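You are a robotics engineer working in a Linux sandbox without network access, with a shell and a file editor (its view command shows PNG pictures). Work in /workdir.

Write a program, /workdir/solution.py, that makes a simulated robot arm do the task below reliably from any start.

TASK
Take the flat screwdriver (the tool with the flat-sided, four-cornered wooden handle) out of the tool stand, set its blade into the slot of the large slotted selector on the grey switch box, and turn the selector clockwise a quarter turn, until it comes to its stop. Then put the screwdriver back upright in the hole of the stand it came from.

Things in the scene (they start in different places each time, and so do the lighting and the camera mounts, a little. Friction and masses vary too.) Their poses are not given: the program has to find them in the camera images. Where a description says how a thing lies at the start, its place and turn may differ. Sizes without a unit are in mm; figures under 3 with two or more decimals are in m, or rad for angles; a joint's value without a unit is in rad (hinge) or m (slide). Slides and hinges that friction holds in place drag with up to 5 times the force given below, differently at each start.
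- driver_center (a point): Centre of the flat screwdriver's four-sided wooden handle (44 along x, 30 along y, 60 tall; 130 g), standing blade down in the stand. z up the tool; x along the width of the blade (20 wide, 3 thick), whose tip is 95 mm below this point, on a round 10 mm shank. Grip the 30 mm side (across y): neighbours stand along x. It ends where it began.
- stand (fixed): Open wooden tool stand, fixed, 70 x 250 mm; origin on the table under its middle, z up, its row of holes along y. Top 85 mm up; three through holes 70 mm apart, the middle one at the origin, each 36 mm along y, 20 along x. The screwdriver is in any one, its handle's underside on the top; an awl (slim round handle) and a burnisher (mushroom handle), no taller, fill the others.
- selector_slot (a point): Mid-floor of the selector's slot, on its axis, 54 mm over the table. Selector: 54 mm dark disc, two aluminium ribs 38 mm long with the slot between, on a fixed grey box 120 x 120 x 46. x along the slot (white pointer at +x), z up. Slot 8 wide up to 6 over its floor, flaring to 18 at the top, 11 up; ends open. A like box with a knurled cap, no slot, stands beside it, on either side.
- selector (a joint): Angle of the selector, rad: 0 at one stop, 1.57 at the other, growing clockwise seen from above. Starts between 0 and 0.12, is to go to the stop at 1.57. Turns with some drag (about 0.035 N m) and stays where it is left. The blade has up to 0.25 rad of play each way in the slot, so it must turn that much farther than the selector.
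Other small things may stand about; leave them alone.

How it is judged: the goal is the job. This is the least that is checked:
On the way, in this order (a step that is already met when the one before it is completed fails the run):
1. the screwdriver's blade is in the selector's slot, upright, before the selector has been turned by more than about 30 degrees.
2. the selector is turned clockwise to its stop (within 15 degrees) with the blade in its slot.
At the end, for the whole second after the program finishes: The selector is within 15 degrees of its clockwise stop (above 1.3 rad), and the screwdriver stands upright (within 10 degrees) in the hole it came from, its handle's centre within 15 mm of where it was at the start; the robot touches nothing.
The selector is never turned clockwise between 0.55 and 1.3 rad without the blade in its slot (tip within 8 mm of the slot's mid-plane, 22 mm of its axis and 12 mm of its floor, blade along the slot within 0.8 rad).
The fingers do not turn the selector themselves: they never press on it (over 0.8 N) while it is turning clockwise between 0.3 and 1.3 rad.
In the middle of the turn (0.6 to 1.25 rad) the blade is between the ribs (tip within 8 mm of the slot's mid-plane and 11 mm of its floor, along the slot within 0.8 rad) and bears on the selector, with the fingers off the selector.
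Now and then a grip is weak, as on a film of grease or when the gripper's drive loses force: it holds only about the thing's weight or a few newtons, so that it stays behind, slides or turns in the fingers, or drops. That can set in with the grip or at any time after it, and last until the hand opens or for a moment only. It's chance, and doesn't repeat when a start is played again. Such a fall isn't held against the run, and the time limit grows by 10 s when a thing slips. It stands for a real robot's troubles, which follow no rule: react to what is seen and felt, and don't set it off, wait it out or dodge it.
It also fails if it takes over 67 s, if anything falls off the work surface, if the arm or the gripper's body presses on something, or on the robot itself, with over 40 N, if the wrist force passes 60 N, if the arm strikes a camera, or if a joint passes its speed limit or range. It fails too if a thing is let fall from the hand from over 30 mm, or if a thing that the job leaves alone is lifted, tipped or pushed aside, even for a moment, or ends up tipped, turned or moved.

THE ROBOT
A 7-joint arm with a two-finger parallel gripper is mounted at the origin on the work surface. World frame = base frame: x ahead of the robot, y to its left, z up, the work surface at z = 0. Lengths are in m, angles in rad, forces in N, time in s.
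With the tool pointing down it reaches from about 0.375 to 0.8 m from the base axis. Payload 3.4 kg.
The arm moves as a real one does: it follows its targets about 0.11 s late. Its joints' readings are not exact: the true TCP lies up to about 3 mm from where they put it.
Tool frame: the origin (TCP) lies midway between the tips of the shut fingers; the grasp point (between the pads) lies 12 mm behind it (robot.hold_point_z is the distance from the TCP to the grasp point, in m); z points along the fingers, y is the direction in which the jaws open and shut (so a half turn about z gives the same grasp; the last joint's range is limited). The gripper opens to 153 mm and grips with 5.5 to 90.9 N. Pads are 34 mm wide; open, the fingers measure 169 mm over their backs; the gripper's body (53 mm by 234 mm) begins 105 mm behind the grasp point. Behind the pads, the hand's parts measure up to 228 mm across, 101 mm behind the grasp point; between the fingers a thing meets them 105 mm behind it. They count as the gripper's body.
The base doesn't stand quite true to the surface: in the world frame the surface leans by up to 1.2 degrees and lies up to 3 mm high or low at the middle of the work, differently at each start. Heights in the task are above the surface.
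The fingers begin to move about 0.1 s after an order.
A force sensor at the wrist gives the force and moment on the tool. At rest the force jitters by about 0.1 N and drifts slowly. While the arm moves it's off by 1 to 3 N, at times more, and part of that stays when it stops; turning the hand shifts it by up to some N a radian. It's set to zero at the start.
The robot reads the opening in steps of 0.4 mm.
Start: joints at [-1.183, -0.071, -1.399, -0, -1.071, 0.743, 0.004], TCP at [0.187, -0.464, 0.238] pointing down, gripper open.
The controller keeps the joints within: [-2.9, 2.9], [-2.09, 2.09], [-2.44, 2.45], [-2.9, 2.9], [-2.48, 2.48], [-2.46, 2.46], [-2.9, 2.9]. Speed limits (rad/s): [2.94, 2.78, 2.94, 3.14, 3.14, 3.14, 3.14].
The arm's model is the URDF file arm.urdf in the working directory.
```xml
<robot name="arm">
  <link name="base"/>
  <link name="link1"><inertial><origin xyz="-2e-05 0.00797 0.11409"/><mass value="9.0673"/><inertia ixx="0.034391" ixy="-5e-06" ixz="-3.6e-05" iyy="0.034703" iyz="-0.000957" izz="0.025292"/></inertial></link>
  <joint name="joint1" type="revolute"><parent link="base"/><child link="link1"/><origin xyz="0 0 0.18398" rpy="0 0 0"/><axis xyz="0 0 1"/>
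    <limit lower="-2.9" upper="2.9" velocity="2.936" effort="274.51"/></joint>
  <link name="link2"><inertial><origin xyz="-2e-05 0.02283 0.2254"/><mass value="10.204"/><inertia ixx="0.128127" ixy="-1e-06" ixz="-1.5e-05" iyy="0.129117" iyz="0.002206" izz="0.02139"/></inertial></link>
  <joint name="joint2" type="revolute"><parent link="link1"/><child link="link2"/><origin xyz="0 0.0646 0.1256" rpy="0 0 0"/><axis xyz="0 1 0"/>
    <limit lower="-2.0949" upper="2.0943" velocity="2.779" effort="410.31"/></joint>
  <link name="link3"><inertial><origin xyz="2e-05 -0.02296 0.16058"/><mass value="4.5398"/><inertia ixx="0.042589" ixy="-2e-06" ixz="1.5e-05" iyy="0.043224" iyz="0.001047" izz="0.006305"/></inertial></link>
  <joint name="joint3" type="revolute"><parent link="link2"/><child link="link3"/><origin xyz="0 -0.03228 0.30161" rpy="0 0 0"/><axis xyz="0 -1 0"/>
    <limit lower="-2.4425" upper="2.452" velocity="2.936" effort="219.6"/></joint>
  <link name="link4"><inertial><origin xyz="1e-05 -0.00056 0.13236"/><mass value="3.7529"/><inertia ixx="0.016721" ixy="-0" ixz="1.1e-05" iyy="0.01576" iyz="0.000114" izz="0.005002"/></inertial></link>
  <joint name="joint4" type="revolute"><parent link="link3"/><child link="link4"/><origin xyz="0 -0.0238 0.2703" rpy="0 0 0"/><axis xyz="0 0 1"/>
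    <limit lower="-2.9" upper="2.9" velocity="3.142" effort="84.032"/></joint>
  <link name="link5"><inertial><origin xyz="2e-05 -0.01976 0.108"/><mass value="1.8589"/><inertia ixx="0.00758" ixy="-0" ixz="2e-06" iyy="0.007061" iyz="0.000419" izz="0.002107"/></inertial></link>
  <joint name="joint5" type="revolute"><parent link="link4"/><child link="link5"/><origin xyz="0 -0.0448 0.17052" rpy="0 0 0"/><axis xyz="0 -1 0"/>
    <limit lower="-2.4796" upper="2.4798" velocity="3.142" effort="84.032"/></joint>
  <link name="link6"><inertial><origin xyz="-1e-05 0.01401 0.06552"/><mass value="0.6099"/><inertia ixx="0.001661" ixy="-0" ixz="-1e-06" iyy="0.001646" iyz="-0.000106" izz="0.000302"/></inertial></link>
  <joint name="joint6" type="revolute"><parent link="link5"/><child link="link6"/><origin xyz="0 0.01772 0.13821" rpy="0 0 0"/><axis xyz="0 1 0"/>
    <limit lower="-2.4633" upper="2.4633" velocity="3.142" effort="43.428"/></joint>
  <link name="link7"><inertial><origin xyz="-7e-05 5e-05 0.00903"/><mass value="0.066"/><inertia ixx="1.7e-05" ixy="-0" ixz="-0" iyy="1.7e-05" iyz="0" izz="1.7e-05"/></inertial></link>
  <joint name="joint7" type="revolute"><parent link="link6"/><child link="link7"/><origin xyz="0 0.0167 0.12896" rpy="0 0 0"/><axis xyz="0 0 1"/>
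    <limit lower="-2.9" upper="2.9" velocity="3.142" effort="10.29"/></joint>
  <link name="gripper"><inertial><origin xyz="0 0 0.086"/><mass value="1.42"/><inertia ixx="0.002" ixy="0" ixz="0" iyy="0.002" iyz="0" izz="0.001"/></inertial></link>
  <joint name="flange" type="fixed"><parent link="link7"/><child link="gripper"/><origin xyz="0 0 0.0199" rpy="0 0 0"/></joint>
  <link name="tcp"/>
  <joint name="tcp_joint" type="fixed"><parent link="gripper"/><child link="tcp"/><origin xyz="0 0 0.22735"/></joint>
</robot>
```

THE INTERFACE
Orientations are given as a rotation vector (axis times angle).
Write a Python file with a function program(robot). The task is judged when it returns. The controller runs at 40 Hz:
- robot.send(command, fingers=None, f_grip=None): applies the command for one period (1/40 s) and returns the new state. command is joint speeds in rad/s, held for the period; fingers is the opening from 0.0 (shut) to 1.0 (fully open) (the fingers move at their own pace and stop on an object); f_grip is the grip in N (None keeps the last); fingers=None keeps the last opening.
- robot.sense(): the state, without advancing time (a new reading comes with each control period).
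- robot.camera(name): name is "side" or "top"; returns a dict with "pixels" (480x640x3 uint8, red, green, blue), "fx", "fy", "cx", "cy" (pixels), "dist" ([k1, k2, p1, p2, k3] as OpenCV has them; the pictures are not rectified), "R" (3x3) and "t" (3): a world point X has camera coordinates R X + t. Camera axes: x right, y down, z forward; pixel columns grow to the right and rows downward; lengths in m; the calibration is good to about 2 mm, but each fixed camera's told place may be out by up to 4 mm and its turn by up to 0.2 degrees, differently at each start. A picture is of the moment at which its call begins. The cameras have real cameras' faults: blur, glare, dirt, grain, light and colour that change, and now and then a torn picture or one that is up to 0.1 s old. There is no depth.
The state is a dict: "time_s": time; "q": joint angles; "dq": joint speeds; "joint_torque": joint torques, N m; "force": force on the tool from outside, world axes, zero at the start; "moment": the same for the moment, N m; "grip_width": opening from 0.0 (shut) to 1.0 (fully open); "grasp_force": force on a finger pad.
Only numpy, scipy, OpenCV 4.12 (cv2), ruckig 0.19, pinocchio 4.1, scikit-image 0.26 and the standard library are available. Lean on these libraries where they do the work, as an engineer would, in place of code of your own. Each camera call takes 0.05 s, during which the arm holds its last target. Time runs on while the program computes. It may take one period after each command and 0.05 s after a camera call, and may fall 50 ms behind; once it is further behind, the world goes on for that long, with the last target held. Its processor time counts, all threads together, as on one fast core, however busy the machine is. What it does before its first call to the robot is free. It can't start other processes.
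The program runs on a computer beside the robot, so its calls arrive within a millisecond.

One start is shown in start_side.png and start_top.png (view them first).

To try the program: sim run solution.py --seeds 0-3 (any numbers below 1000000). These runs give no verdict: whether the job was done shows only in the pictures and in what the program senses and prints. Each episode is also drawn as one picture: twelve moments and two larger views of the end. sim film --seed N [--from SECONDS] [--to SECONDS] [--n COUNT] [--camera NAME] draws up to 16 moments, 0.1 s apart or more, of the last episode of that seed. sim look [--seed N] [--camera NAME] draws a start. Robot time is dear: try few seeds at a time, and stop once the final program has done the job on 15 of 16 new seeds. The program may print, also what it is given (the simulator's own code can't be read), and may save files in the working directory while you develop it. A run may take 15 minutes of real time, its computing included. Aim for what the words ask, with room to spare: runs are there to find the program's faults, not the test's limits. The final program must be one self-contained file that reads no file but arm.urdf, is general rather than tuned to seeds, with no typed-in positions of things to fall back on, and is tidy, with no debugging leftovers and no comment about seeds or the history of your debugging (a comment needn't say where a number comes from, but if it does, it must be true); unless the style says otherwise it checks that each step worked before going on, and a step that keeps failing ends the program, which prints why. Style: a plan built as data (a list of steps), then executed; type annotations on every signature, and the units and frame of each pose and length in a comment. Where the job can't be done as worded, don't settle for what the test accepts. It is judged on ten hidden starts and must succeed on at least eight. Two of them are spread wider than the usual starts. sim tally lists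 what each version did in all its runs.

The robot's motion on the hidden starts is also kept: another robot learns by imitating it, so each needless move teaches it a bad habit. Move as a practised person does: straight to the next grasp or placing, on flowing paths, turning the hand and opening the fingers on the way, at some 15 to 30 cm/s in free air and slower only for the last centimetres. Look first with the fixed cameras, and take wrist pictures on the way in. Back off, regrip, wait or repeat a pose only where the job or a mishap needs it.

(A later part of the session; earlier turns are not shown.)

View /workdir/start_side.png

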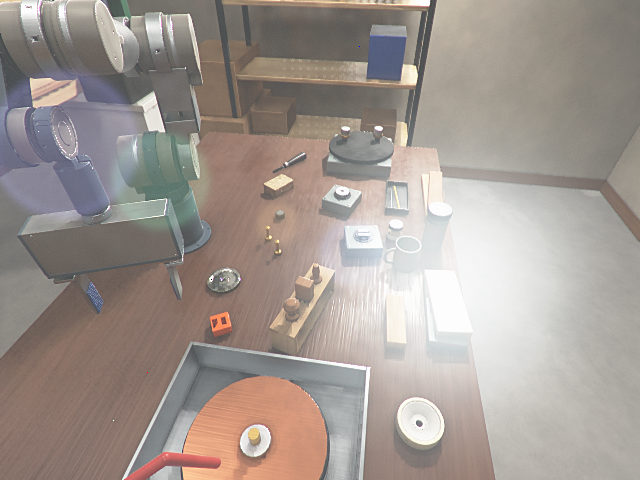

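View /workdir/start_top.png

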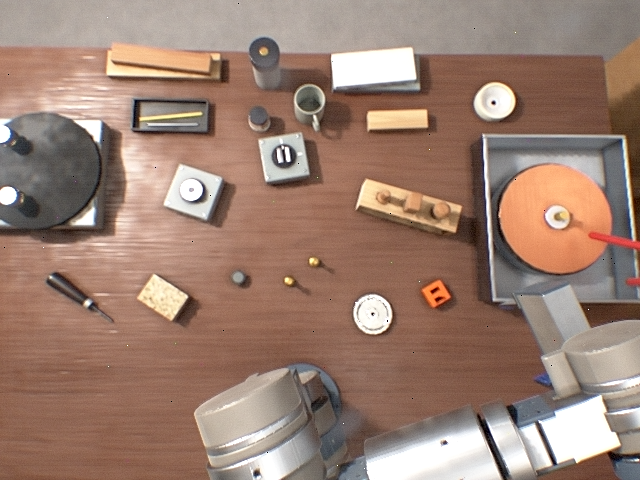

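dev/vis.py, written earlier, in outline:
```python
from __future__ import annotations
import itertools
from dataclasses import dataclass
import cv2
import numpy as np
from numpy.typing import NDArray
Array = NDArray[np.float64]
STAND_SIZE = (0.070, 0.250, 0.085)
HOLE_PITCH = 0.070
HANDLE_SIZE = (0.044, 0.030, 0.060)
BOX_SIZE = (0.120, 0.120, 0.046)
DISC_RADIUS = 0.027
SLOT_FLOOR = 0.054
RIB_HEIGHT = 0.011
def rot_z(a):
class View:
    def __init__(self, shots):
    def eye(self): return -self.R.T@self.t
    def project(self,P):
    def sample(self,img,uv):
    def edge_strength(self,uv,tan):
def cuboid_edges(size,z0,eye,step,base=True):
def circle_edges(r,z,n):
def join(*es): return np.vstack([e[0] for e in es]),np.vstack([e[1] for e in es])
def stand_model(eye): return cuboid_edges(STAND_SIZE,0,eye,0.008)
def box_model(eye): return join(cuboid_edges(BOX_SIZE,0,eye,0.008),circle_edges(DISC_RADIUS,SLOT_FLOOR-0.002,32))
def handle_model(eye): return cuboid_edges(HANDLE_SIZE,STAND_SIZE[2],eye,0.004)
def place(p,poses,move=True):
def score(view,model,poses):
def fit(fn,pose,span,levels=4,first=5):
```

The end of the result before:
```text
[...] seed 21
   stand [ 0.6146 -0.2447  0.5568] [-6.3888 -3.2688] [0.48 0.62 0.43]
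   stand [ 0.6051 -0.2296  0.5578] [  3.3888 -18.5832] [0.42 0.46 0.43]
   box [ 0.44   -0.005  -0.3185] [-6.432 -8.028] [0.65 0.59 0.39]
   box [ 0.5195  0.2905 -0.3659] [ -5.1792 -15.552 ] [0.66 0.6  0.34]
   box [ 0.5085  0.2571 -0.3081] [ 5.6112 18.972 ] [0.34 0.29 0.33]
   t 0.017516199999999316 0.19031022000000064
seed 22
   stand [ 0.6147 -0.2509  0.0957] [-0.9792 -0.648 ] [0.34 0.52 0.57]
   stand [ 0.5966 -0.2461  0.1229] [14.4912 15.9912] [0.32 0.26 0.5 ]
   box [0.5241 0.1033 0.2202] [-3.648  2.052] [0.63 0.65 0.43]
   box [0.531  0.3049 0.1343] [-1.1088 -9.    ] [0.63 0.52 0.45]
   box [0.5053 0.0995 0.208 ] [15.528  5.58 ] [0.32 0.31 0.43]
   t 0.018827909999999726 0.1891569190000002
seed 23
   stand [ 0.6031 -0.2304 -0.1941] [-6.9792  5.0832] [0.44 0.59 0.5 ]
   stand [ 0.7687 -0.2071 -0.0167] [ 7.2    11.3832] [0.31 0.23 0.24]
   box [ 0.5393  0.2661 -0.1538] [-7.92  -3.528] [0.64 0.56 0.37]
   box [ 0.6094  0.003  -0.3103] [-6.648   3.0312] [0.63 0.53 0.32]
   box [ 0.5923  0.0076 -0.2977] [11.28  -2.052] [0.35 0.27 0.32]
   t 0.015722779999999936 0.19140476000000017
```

```bash
cd /workdir; cat > dev/t2.py <<'E'
import sys,pickle,time; sys.path.insert(0,'dev')
from vis import *
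res=pickle.load(open('data/res.pkl','rb'))
def rect(v,pose,z,hx,hy,cell):
    X,Y=np.meshgrid(np.arange(hx,-hx,-cell),np.arange(hy,-hy,-cell),indexing='ij')
    p=np.c_[X.ravel(),Y.ravel(),np.full(X.size,z)]
    uv=v.project(place(p,pose[None])[0]).reshape(*X.shape,2)
    return cv2.remap(v.image,uv.astype(np.float32),None,cv2.INTER_CUBIC).clip(0,255).astype(np.uint8)[...,::-1].copy()
A=[];B=[]
for s in range(24):
    d=pickle.load(open(f'data/s{s}.pkl','rb')); top=View(d['top'])
    im=rect(top,res[s,'stand'][0][1],0.145,.05,.13,.0005)
    for y in(-.07,0,.07):
        cv2.rectangle(im,(int((.13-y-.015)/.0005),int((.05-.022)/.0005)),(int((.13-y+.015)/.0005),int((.05+.022)/.0005)),(0,255,0),1)
    A.append(im)
    for k in(0,1): B.append(rect(top,res[s,'box'][k][1],0.060,.05,.05,.0005))
cv2.imwrite('pics/z1.png',np.vstack([np.hstack(A[i:i+3]) for i in range(0,24,3)]))
cv2.imwrite('pics/z2.png',np.vstack([np.hstack(B[i:i+8]) for i in range(0,48,8)]))
E
python dev/t2.py
```

View /workdir/pics/z1.png

View /workdir/pics/z2.png

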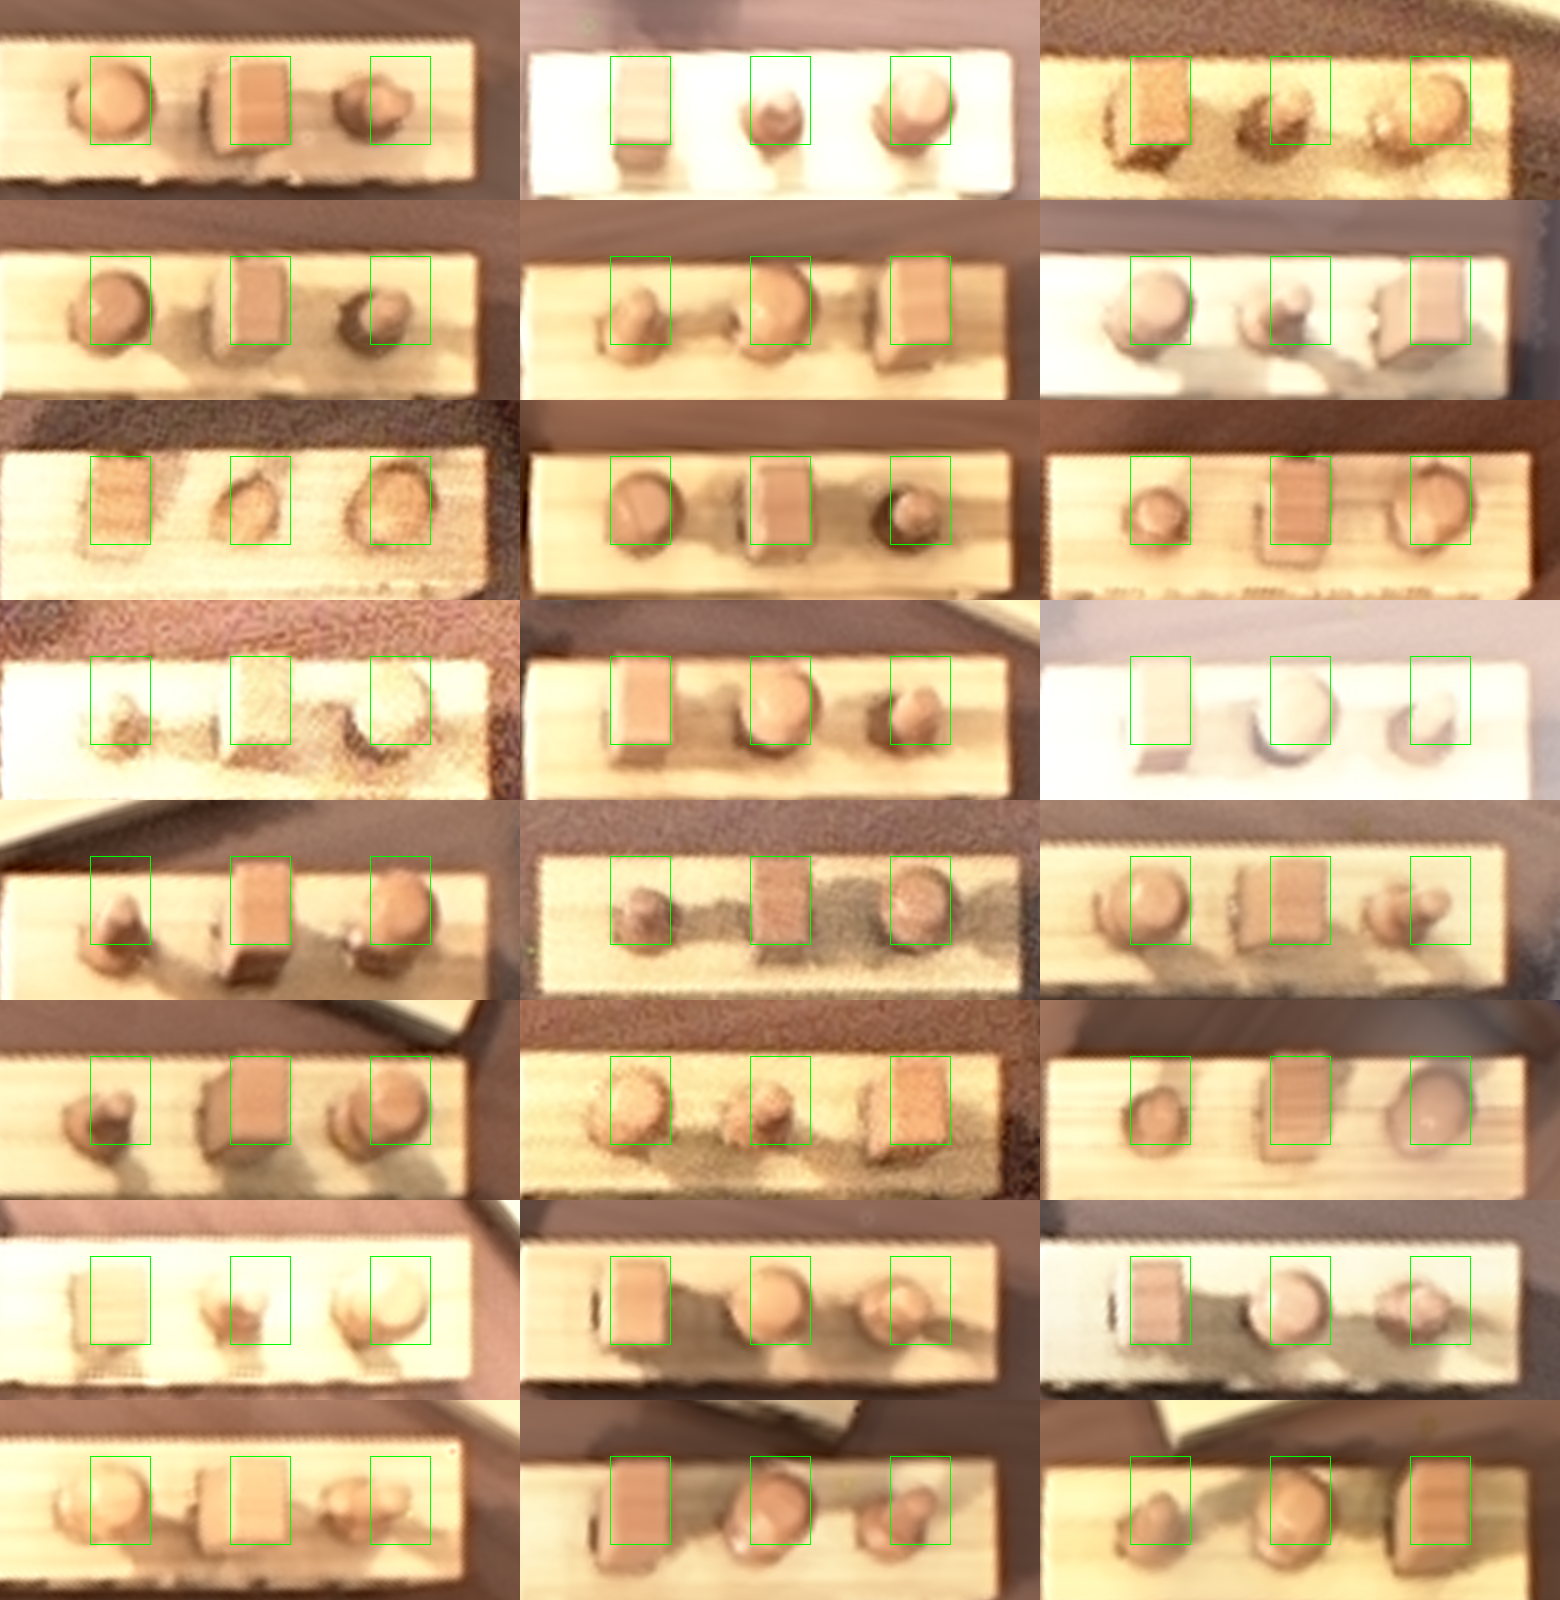

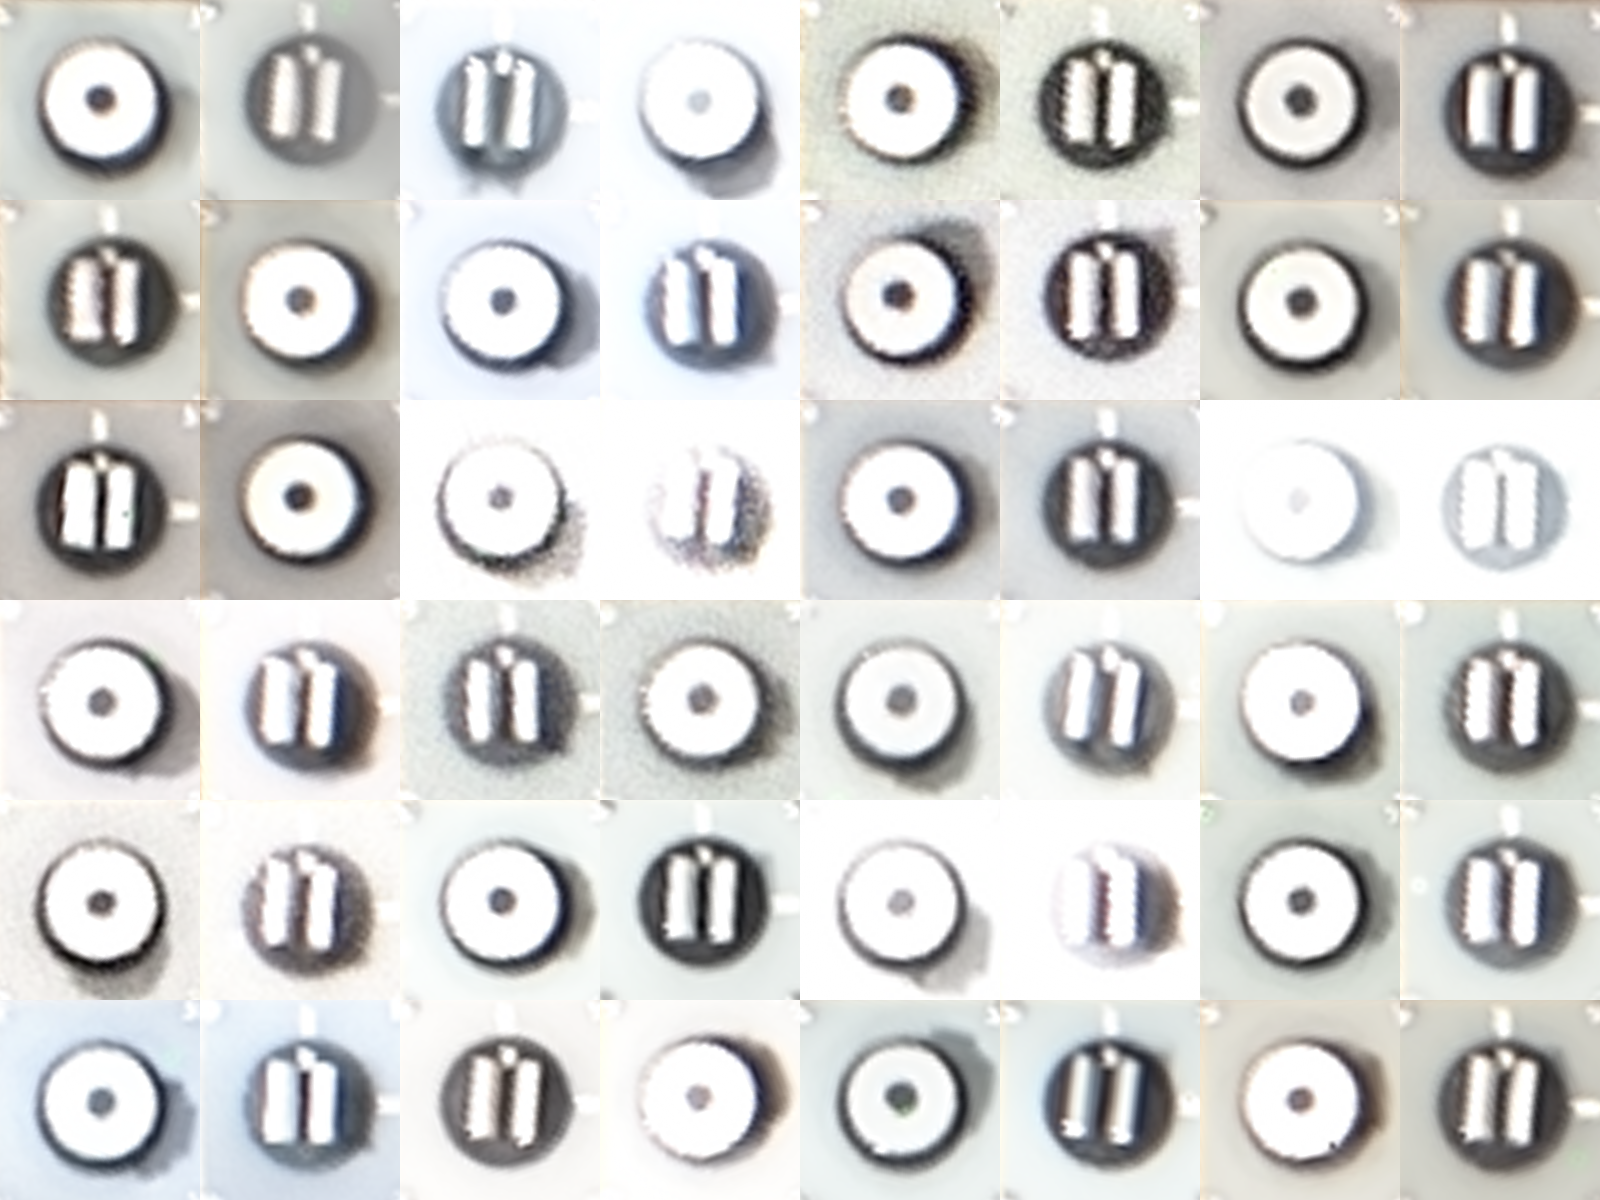

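```bash
cd /workdir; cat >> dev/vis.py <<'E'

def patch_grid(half,cell):
    a=np.arange(-half,half+cell/2,cell); X,Y=np.meshgrid(a,a); m=np.hypot(X,Y)<=half
    return X[m],Y[m]
def soft(d): return 1/(1+np.exp(np.clip(-d/0.001,-30,30)))
GX,GY=patch_grid(0.029,0.002)
T_SLOT=soft(0.020-np.abs(GX))*soft(np.abs(GY)-0.0035)*soft(0.0155-np.abs(GY))
T_CAP=soft(0.026-np.hypot(GX,GY))*soft(np.hypot(GX,GY)-0.006)
def ncc(view,T,poses):
    p=np.c_[GX,GY,np.full(len(GX),SLOT_FLOOR+0.009)]
    v=view.sample(view.image,view.project(place(p,poses))).mean(-1)
    v=v-v.mean(1,keepdims=True); t=T-T.mean()
    return v@t/(np.linalg.norm(v,axis=1)*np.linalg.norm(t)+1e-6)
E
cat > dev/t3.py <<'E'
import sys,pickle,time; sys.path.insert(0,'dev')
from vis import *
np.set_printoptions(precision=2,suppress=True,linewidth=200)
res=pickle.load(open('data/res.pkl','rb'))
for s in range(24):
    d=pickle.load(open(f'data/s{s}.pkl','rb')); top=View(d['top']); side=View(d['side'])
    _,p,q,*_=res[s,'stand'][0]
    out=[]
    for v,pp in((top,p),(side,q)):
        o=[]
        for k in(1,0,-1):
            h=pp+np.r_[(rot_z(pp[2])@[0,k*.07,0])[:2],0]
            h2,sc=fit(lambda g:score(v,handle_model,g),h,(.002,.002,0),2)
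            o.append((sc,(h2-h)[:2]*1000))
        out.append(o)
    S=np.array([[x[0] for x in o] for o in out]); k=S.sum(0).argmax()
    print(s,k,S[0],S[1],out[0][k][1],out[1][k][1],end=' | ')
    B=[]
    for l in res[s,'box'][:2]:
        b=max((fit(lambda g:ncc(top,T_SLOT,g),l[1]+[0,0,a-.06],(.003,.003,.15),4) for a in(0,np.pi/2)),key=lambda x:x[1])
        c=fit(lambda g:ncc(top,T_CAP,g),l[1],(.003,.003,0),2)
        B.append((b[1],c[1],(b[0]-l[1])*[1000,1000,1]))
    B.sort(key=lambda x:x[1]-x[0]); print(np.array(B[0][:2]),np.array(B[1][:2]),B[0][2])
E
python dev/t3.py
cat > dev/kin.py <<'E'
import pinocchio as pin, numpy as np
np.set_printoptions(precision=3,suppress=True,linewidth=200)
m=pin.buildModelFromUrdf('arm.urdf'); d=m.createData(); f=m.getFrameId('tcp')
q0=np.array([-1.183, -0.071, -1.399, -0, -1.071, 0.743, 0.004])
pin.framesForwardKinematics(m,d,q0); print(d.oMf[f]); print([d.oMi[i].translation for i in range(1,8)])
def ik(q,p,yaw):
    c,s=np.cos(yaw),np.sin(yaw); R=np.array([[c,s,0],[s,-c,0],[0,0,-1]])
    for i in range(200):
        J=pin.computeFrameJacobian(m,d,q,f,pin.LOCAL_WORLD_ALIGNED); pin.framesForwardKinematics(m,d,q); M=d.oMf[f]
        e=np.r_[p-M.translation,pin.log3(R@M.rotation.T)]; Jp=np.linalg.pinv(J)
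        q=q+.2*(Jp@e+(np.eye(7)-Jp@J)@(q0-q))
    return q,np.linalg.svd(J)[1][-1]
for r in(.35,.45,.6,.7,.8):
    for z in(.05,.11,.28): print(r,z,*ik(q0,np.array([r,0,z]),np.pi/2))
E
python dev/kin.py
```

```text
0 1 [0.14 0.22 0.12] [0.24 0.48 0.1 ] [-1.  -2.6] [-2.6 -2. ] | [0.9  0.51] [0.32 0.84] [-0.6  -3.22 -0.06]
1 0 [0.35 0.13 0.06] [0.41 0.11 0.19] [-0.4 -2. ] [ 0.  -2.6] | [0.74 0.49] [0.35 0.78] [-2.68 -0.6  -0.06]
2 0 [0.27 0.03 0.11] [0.47 0.05 0.19] [ 1. -2.] [-2.   0.6] | [0.92 0.53] [0.33 0.83] [-1.5   0.32 -0.03]
3 1 [0.06 0.22 0.04] [0.13 0.47 0.16] [ 1. -1.] [-1.  -2.6] | [0.88 0.51] [0.32 0.91] [-4.12 -2.08 -0.03]
4 2 [-0.02  0.01  0.21] [0.07 0.13 0.35] [-0.6  2.6] [2.6 0.4] | [0.91 0.5 ] [0.34 0.87] [-1.5  -2.64  0.01]
5 2 [0.06 0.03 0.24] [0.11 0.05 0.25] [-1.  2.] [ 0.6 -2.6] | [0.75 0.42] [0.33 0.79] [-1.5  -1.5   0.04]
6 0 [0.21 0.12 0.13] [ 0.4  -0.    0.06] [-2.6  0. ] [ 1. -1.] | [0.9  0.52] [0.31 0.83] [ 1.72 -2.68  0.01]
7 1 [0.12 0.13 0.08] [0.23 0.46 0.12] [ 0. -1.] [ 0.6 -0.6] | [0.89 0.49] [0.31 0.88] [-1.82 -1.18 -0.05]
8 1 [0.13 0.2  0.1 ] [0.   0.32 0.07] [-1.4 -1. ] [ 0.  -0.4] | [0.93 0.53] [0.32 0.86] [-3.22 -0.54 -0.04]
9 1 [-0.01  0.19  0.05] [0.02 0.38 0.14] [ 0.6 -2.6] [ 2.  -1.4] | [0.55 0.27] [0.36 0.77] [-0.36 -1.5  -0.1 ]
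10 0 [0.19 0.08 0.06] [0.35 0.22 0.22] [ 0.  -2.6] [-2.  -0.4] | [0.91 0.51] [0.32 0.84] [-0.92 -1.86 -0.  ]
11 0 [0.23 0.07 0.03] [0.44 0.23 0.18] [-2.  -2.6] [1.  2.6] | [0.78 0.45] [0.35 0.69] [-2.64  0.92 -0.02]
12 1 [-0.01  0.27  0.11] [0.06 0.42 0.19] [-2.6 -2.6] [-1.  0.] | [0.78 0.41] [0.34 0.84] [-1.72 -0.92 -0.05]
13 1 [0.01 0.26 0.03] [0.03 0.31 0.03] [-1.6 -2. ] [2. 0.] | [0.8  0.46] [0.33 0.88] [-0.36 -1.82  0.03]
14 1 [0.15 0.25 0.1 ] [0.14 0.3  0.08] [2.6 2.6] [-1. -1.] | [0.69 0.37] [0.34 0.9 ] [-0.22 -1.72 -0.09]
15 1 [-0.01  0.21  0.09] [0.02 0.3  0.11] [1.  1.6] [ 1.  -2.6] | [0.82 0.48] [0.32 0.75] [-1.5  -1.18 -0.02]
16 2 [0.04 0.06 0.27] [0.07 0.02 0.35] [-0.4  1.4] [-0.6  0.6] | [0.75 0.41] [0.33 0.84] [-2.78  0.   -0.08]
17 1 [0.09 0.16 0.11] [0.08 0.36 0.13] [0.4 0.6] [ 0.6 -2.6] | [0.92 0.52] [0.3 0.8] [ 0.   -0.58 -0.05]
18 0 [0.11 0.02 0.06] [ 0.28 -0.01  0.07] [-1.6 -0.4] [-2.  -2.6] | [0.48 0.25] [0.35 0.84] [-1.54 -1.14 -0.02]
19 0 [0.24 0.08 0.09] [0.46 0.16 0.07] [2.6 0.4] [-0.6  0.6] | [0.86 0.5 ] [0.33 0.87] [-1.72 -1.82 -0.03]
20 0 [0.22 0.13 0.07] [0.4  0.17 0.05] [2.  1.6] [ 0.4 -2. ] | [0.83 0.47] [0.34 0.87] [-1.18 -0.96 -0.01]
21 1 [0.11 0.21 0.09] [ 0.09  0.3  -0.02] [0. 2.] [-0.6 -2. ] | [0.87 0.51] [0.34 0.77] [-0.92 -1.72 -0.07]
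22 0 [0.2  0.08 0.09] [0.5  0.26 0.17] [-2.6  2. ] [-1.   2.6] | [0.82 0.47] [0.32 0.88] [-0.54 -1.82 -0.1 ]
23 2 [-0.06  0.03  0.29] [0.1  0.16 0.34] [-2.6 -2.6] [-0.6  1.6] | [0.9  0.51] [0.33 0.81] [-0.9   0.   -0.09]
  R =
   -0.374443      0.92725 -0.000154038
     0.92725     0.374443  0.000377099
 0.000407343 -1.62938e-06           -1
  p =  0.187277 -0.463389  0.238379

[array([0.   , 0.   , 0.184]), array([0.06 , 0.024, 0.31 ]), array([0.022, 0.032, 0.61 ]), array([ 0.099, -0.22 ,  0.675]), array([ 0.12 , -0.39 ,  0.716]), array([ 0.172, -0.47 ,  0.615]), array([ 0.187, -0.463,  0.486])]
0.35 0.05 [ 0.005 -0.471 -2.092  0.    -1.177  0.343  1.576] 0.1995059752469247
0.35 0.11 [ 0.005 -0.507 -1.99   0.    -1.23   0.428  1.576] 0.20803506346899764
0.35 0.28 [ 0.005 -0.48  -1.618 -0.    -1.304  0.699  1.576] 0.21715156303170985
0.45 0.05 [ 0.004 -0.149 -1.847 -0.    -1.015  0.429  1.575] 0.2115423616888745
0.45 0.11 [ 0.004 -0.193 -1.76  -0.    -1.068  0.506  1.575] 0.21319763125039784
0.45 0.28 [ 0.004 -0.201 -1.424  0.    -1.152  0.768  1.575] 0.20625035024719224
0.6 0.05 [ 0.003  0.29  -1.412  0.    -0.852  0.589  1.574] 0.19728120406909058
0.6 0.11 [ 0.003  0.247 -1.34  -0.    -0.888  0.666  1.574] 0.1935922902021011
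0.6 0.28 [ 0.003  0.225 -1.039 -0.    -0.927  0.95   1.574] 0.17151551080046157
0.7 0.05 [ 0.003  0.582 -1.067 -0.    -0.737  0.755  1.573] 0.16689553370981178
0.7 0.11 [ 0.003  0.545 -1.    -0.    -0.757  0.839  1.573] 0.16121086479195212
0.7 0.28 [ 0.003  0.54  -0.705 -0.    -0.724  1.174  1.573] 0.1298000434105493
0.8 0.05 [ 0.002  0.922 -0.638 -0.    -0.546  1.035  1.573] 0.11335922657020539
0.8 0.11 [ 0.002  0.898 -0.567  0.    -0.534  1.142  1.573] 0.1045040426296567
0.8 0.28 [ 0.002  1.007 -0.176 -0.    -0.25   1.708  1.573] 0.03969090623603473
```

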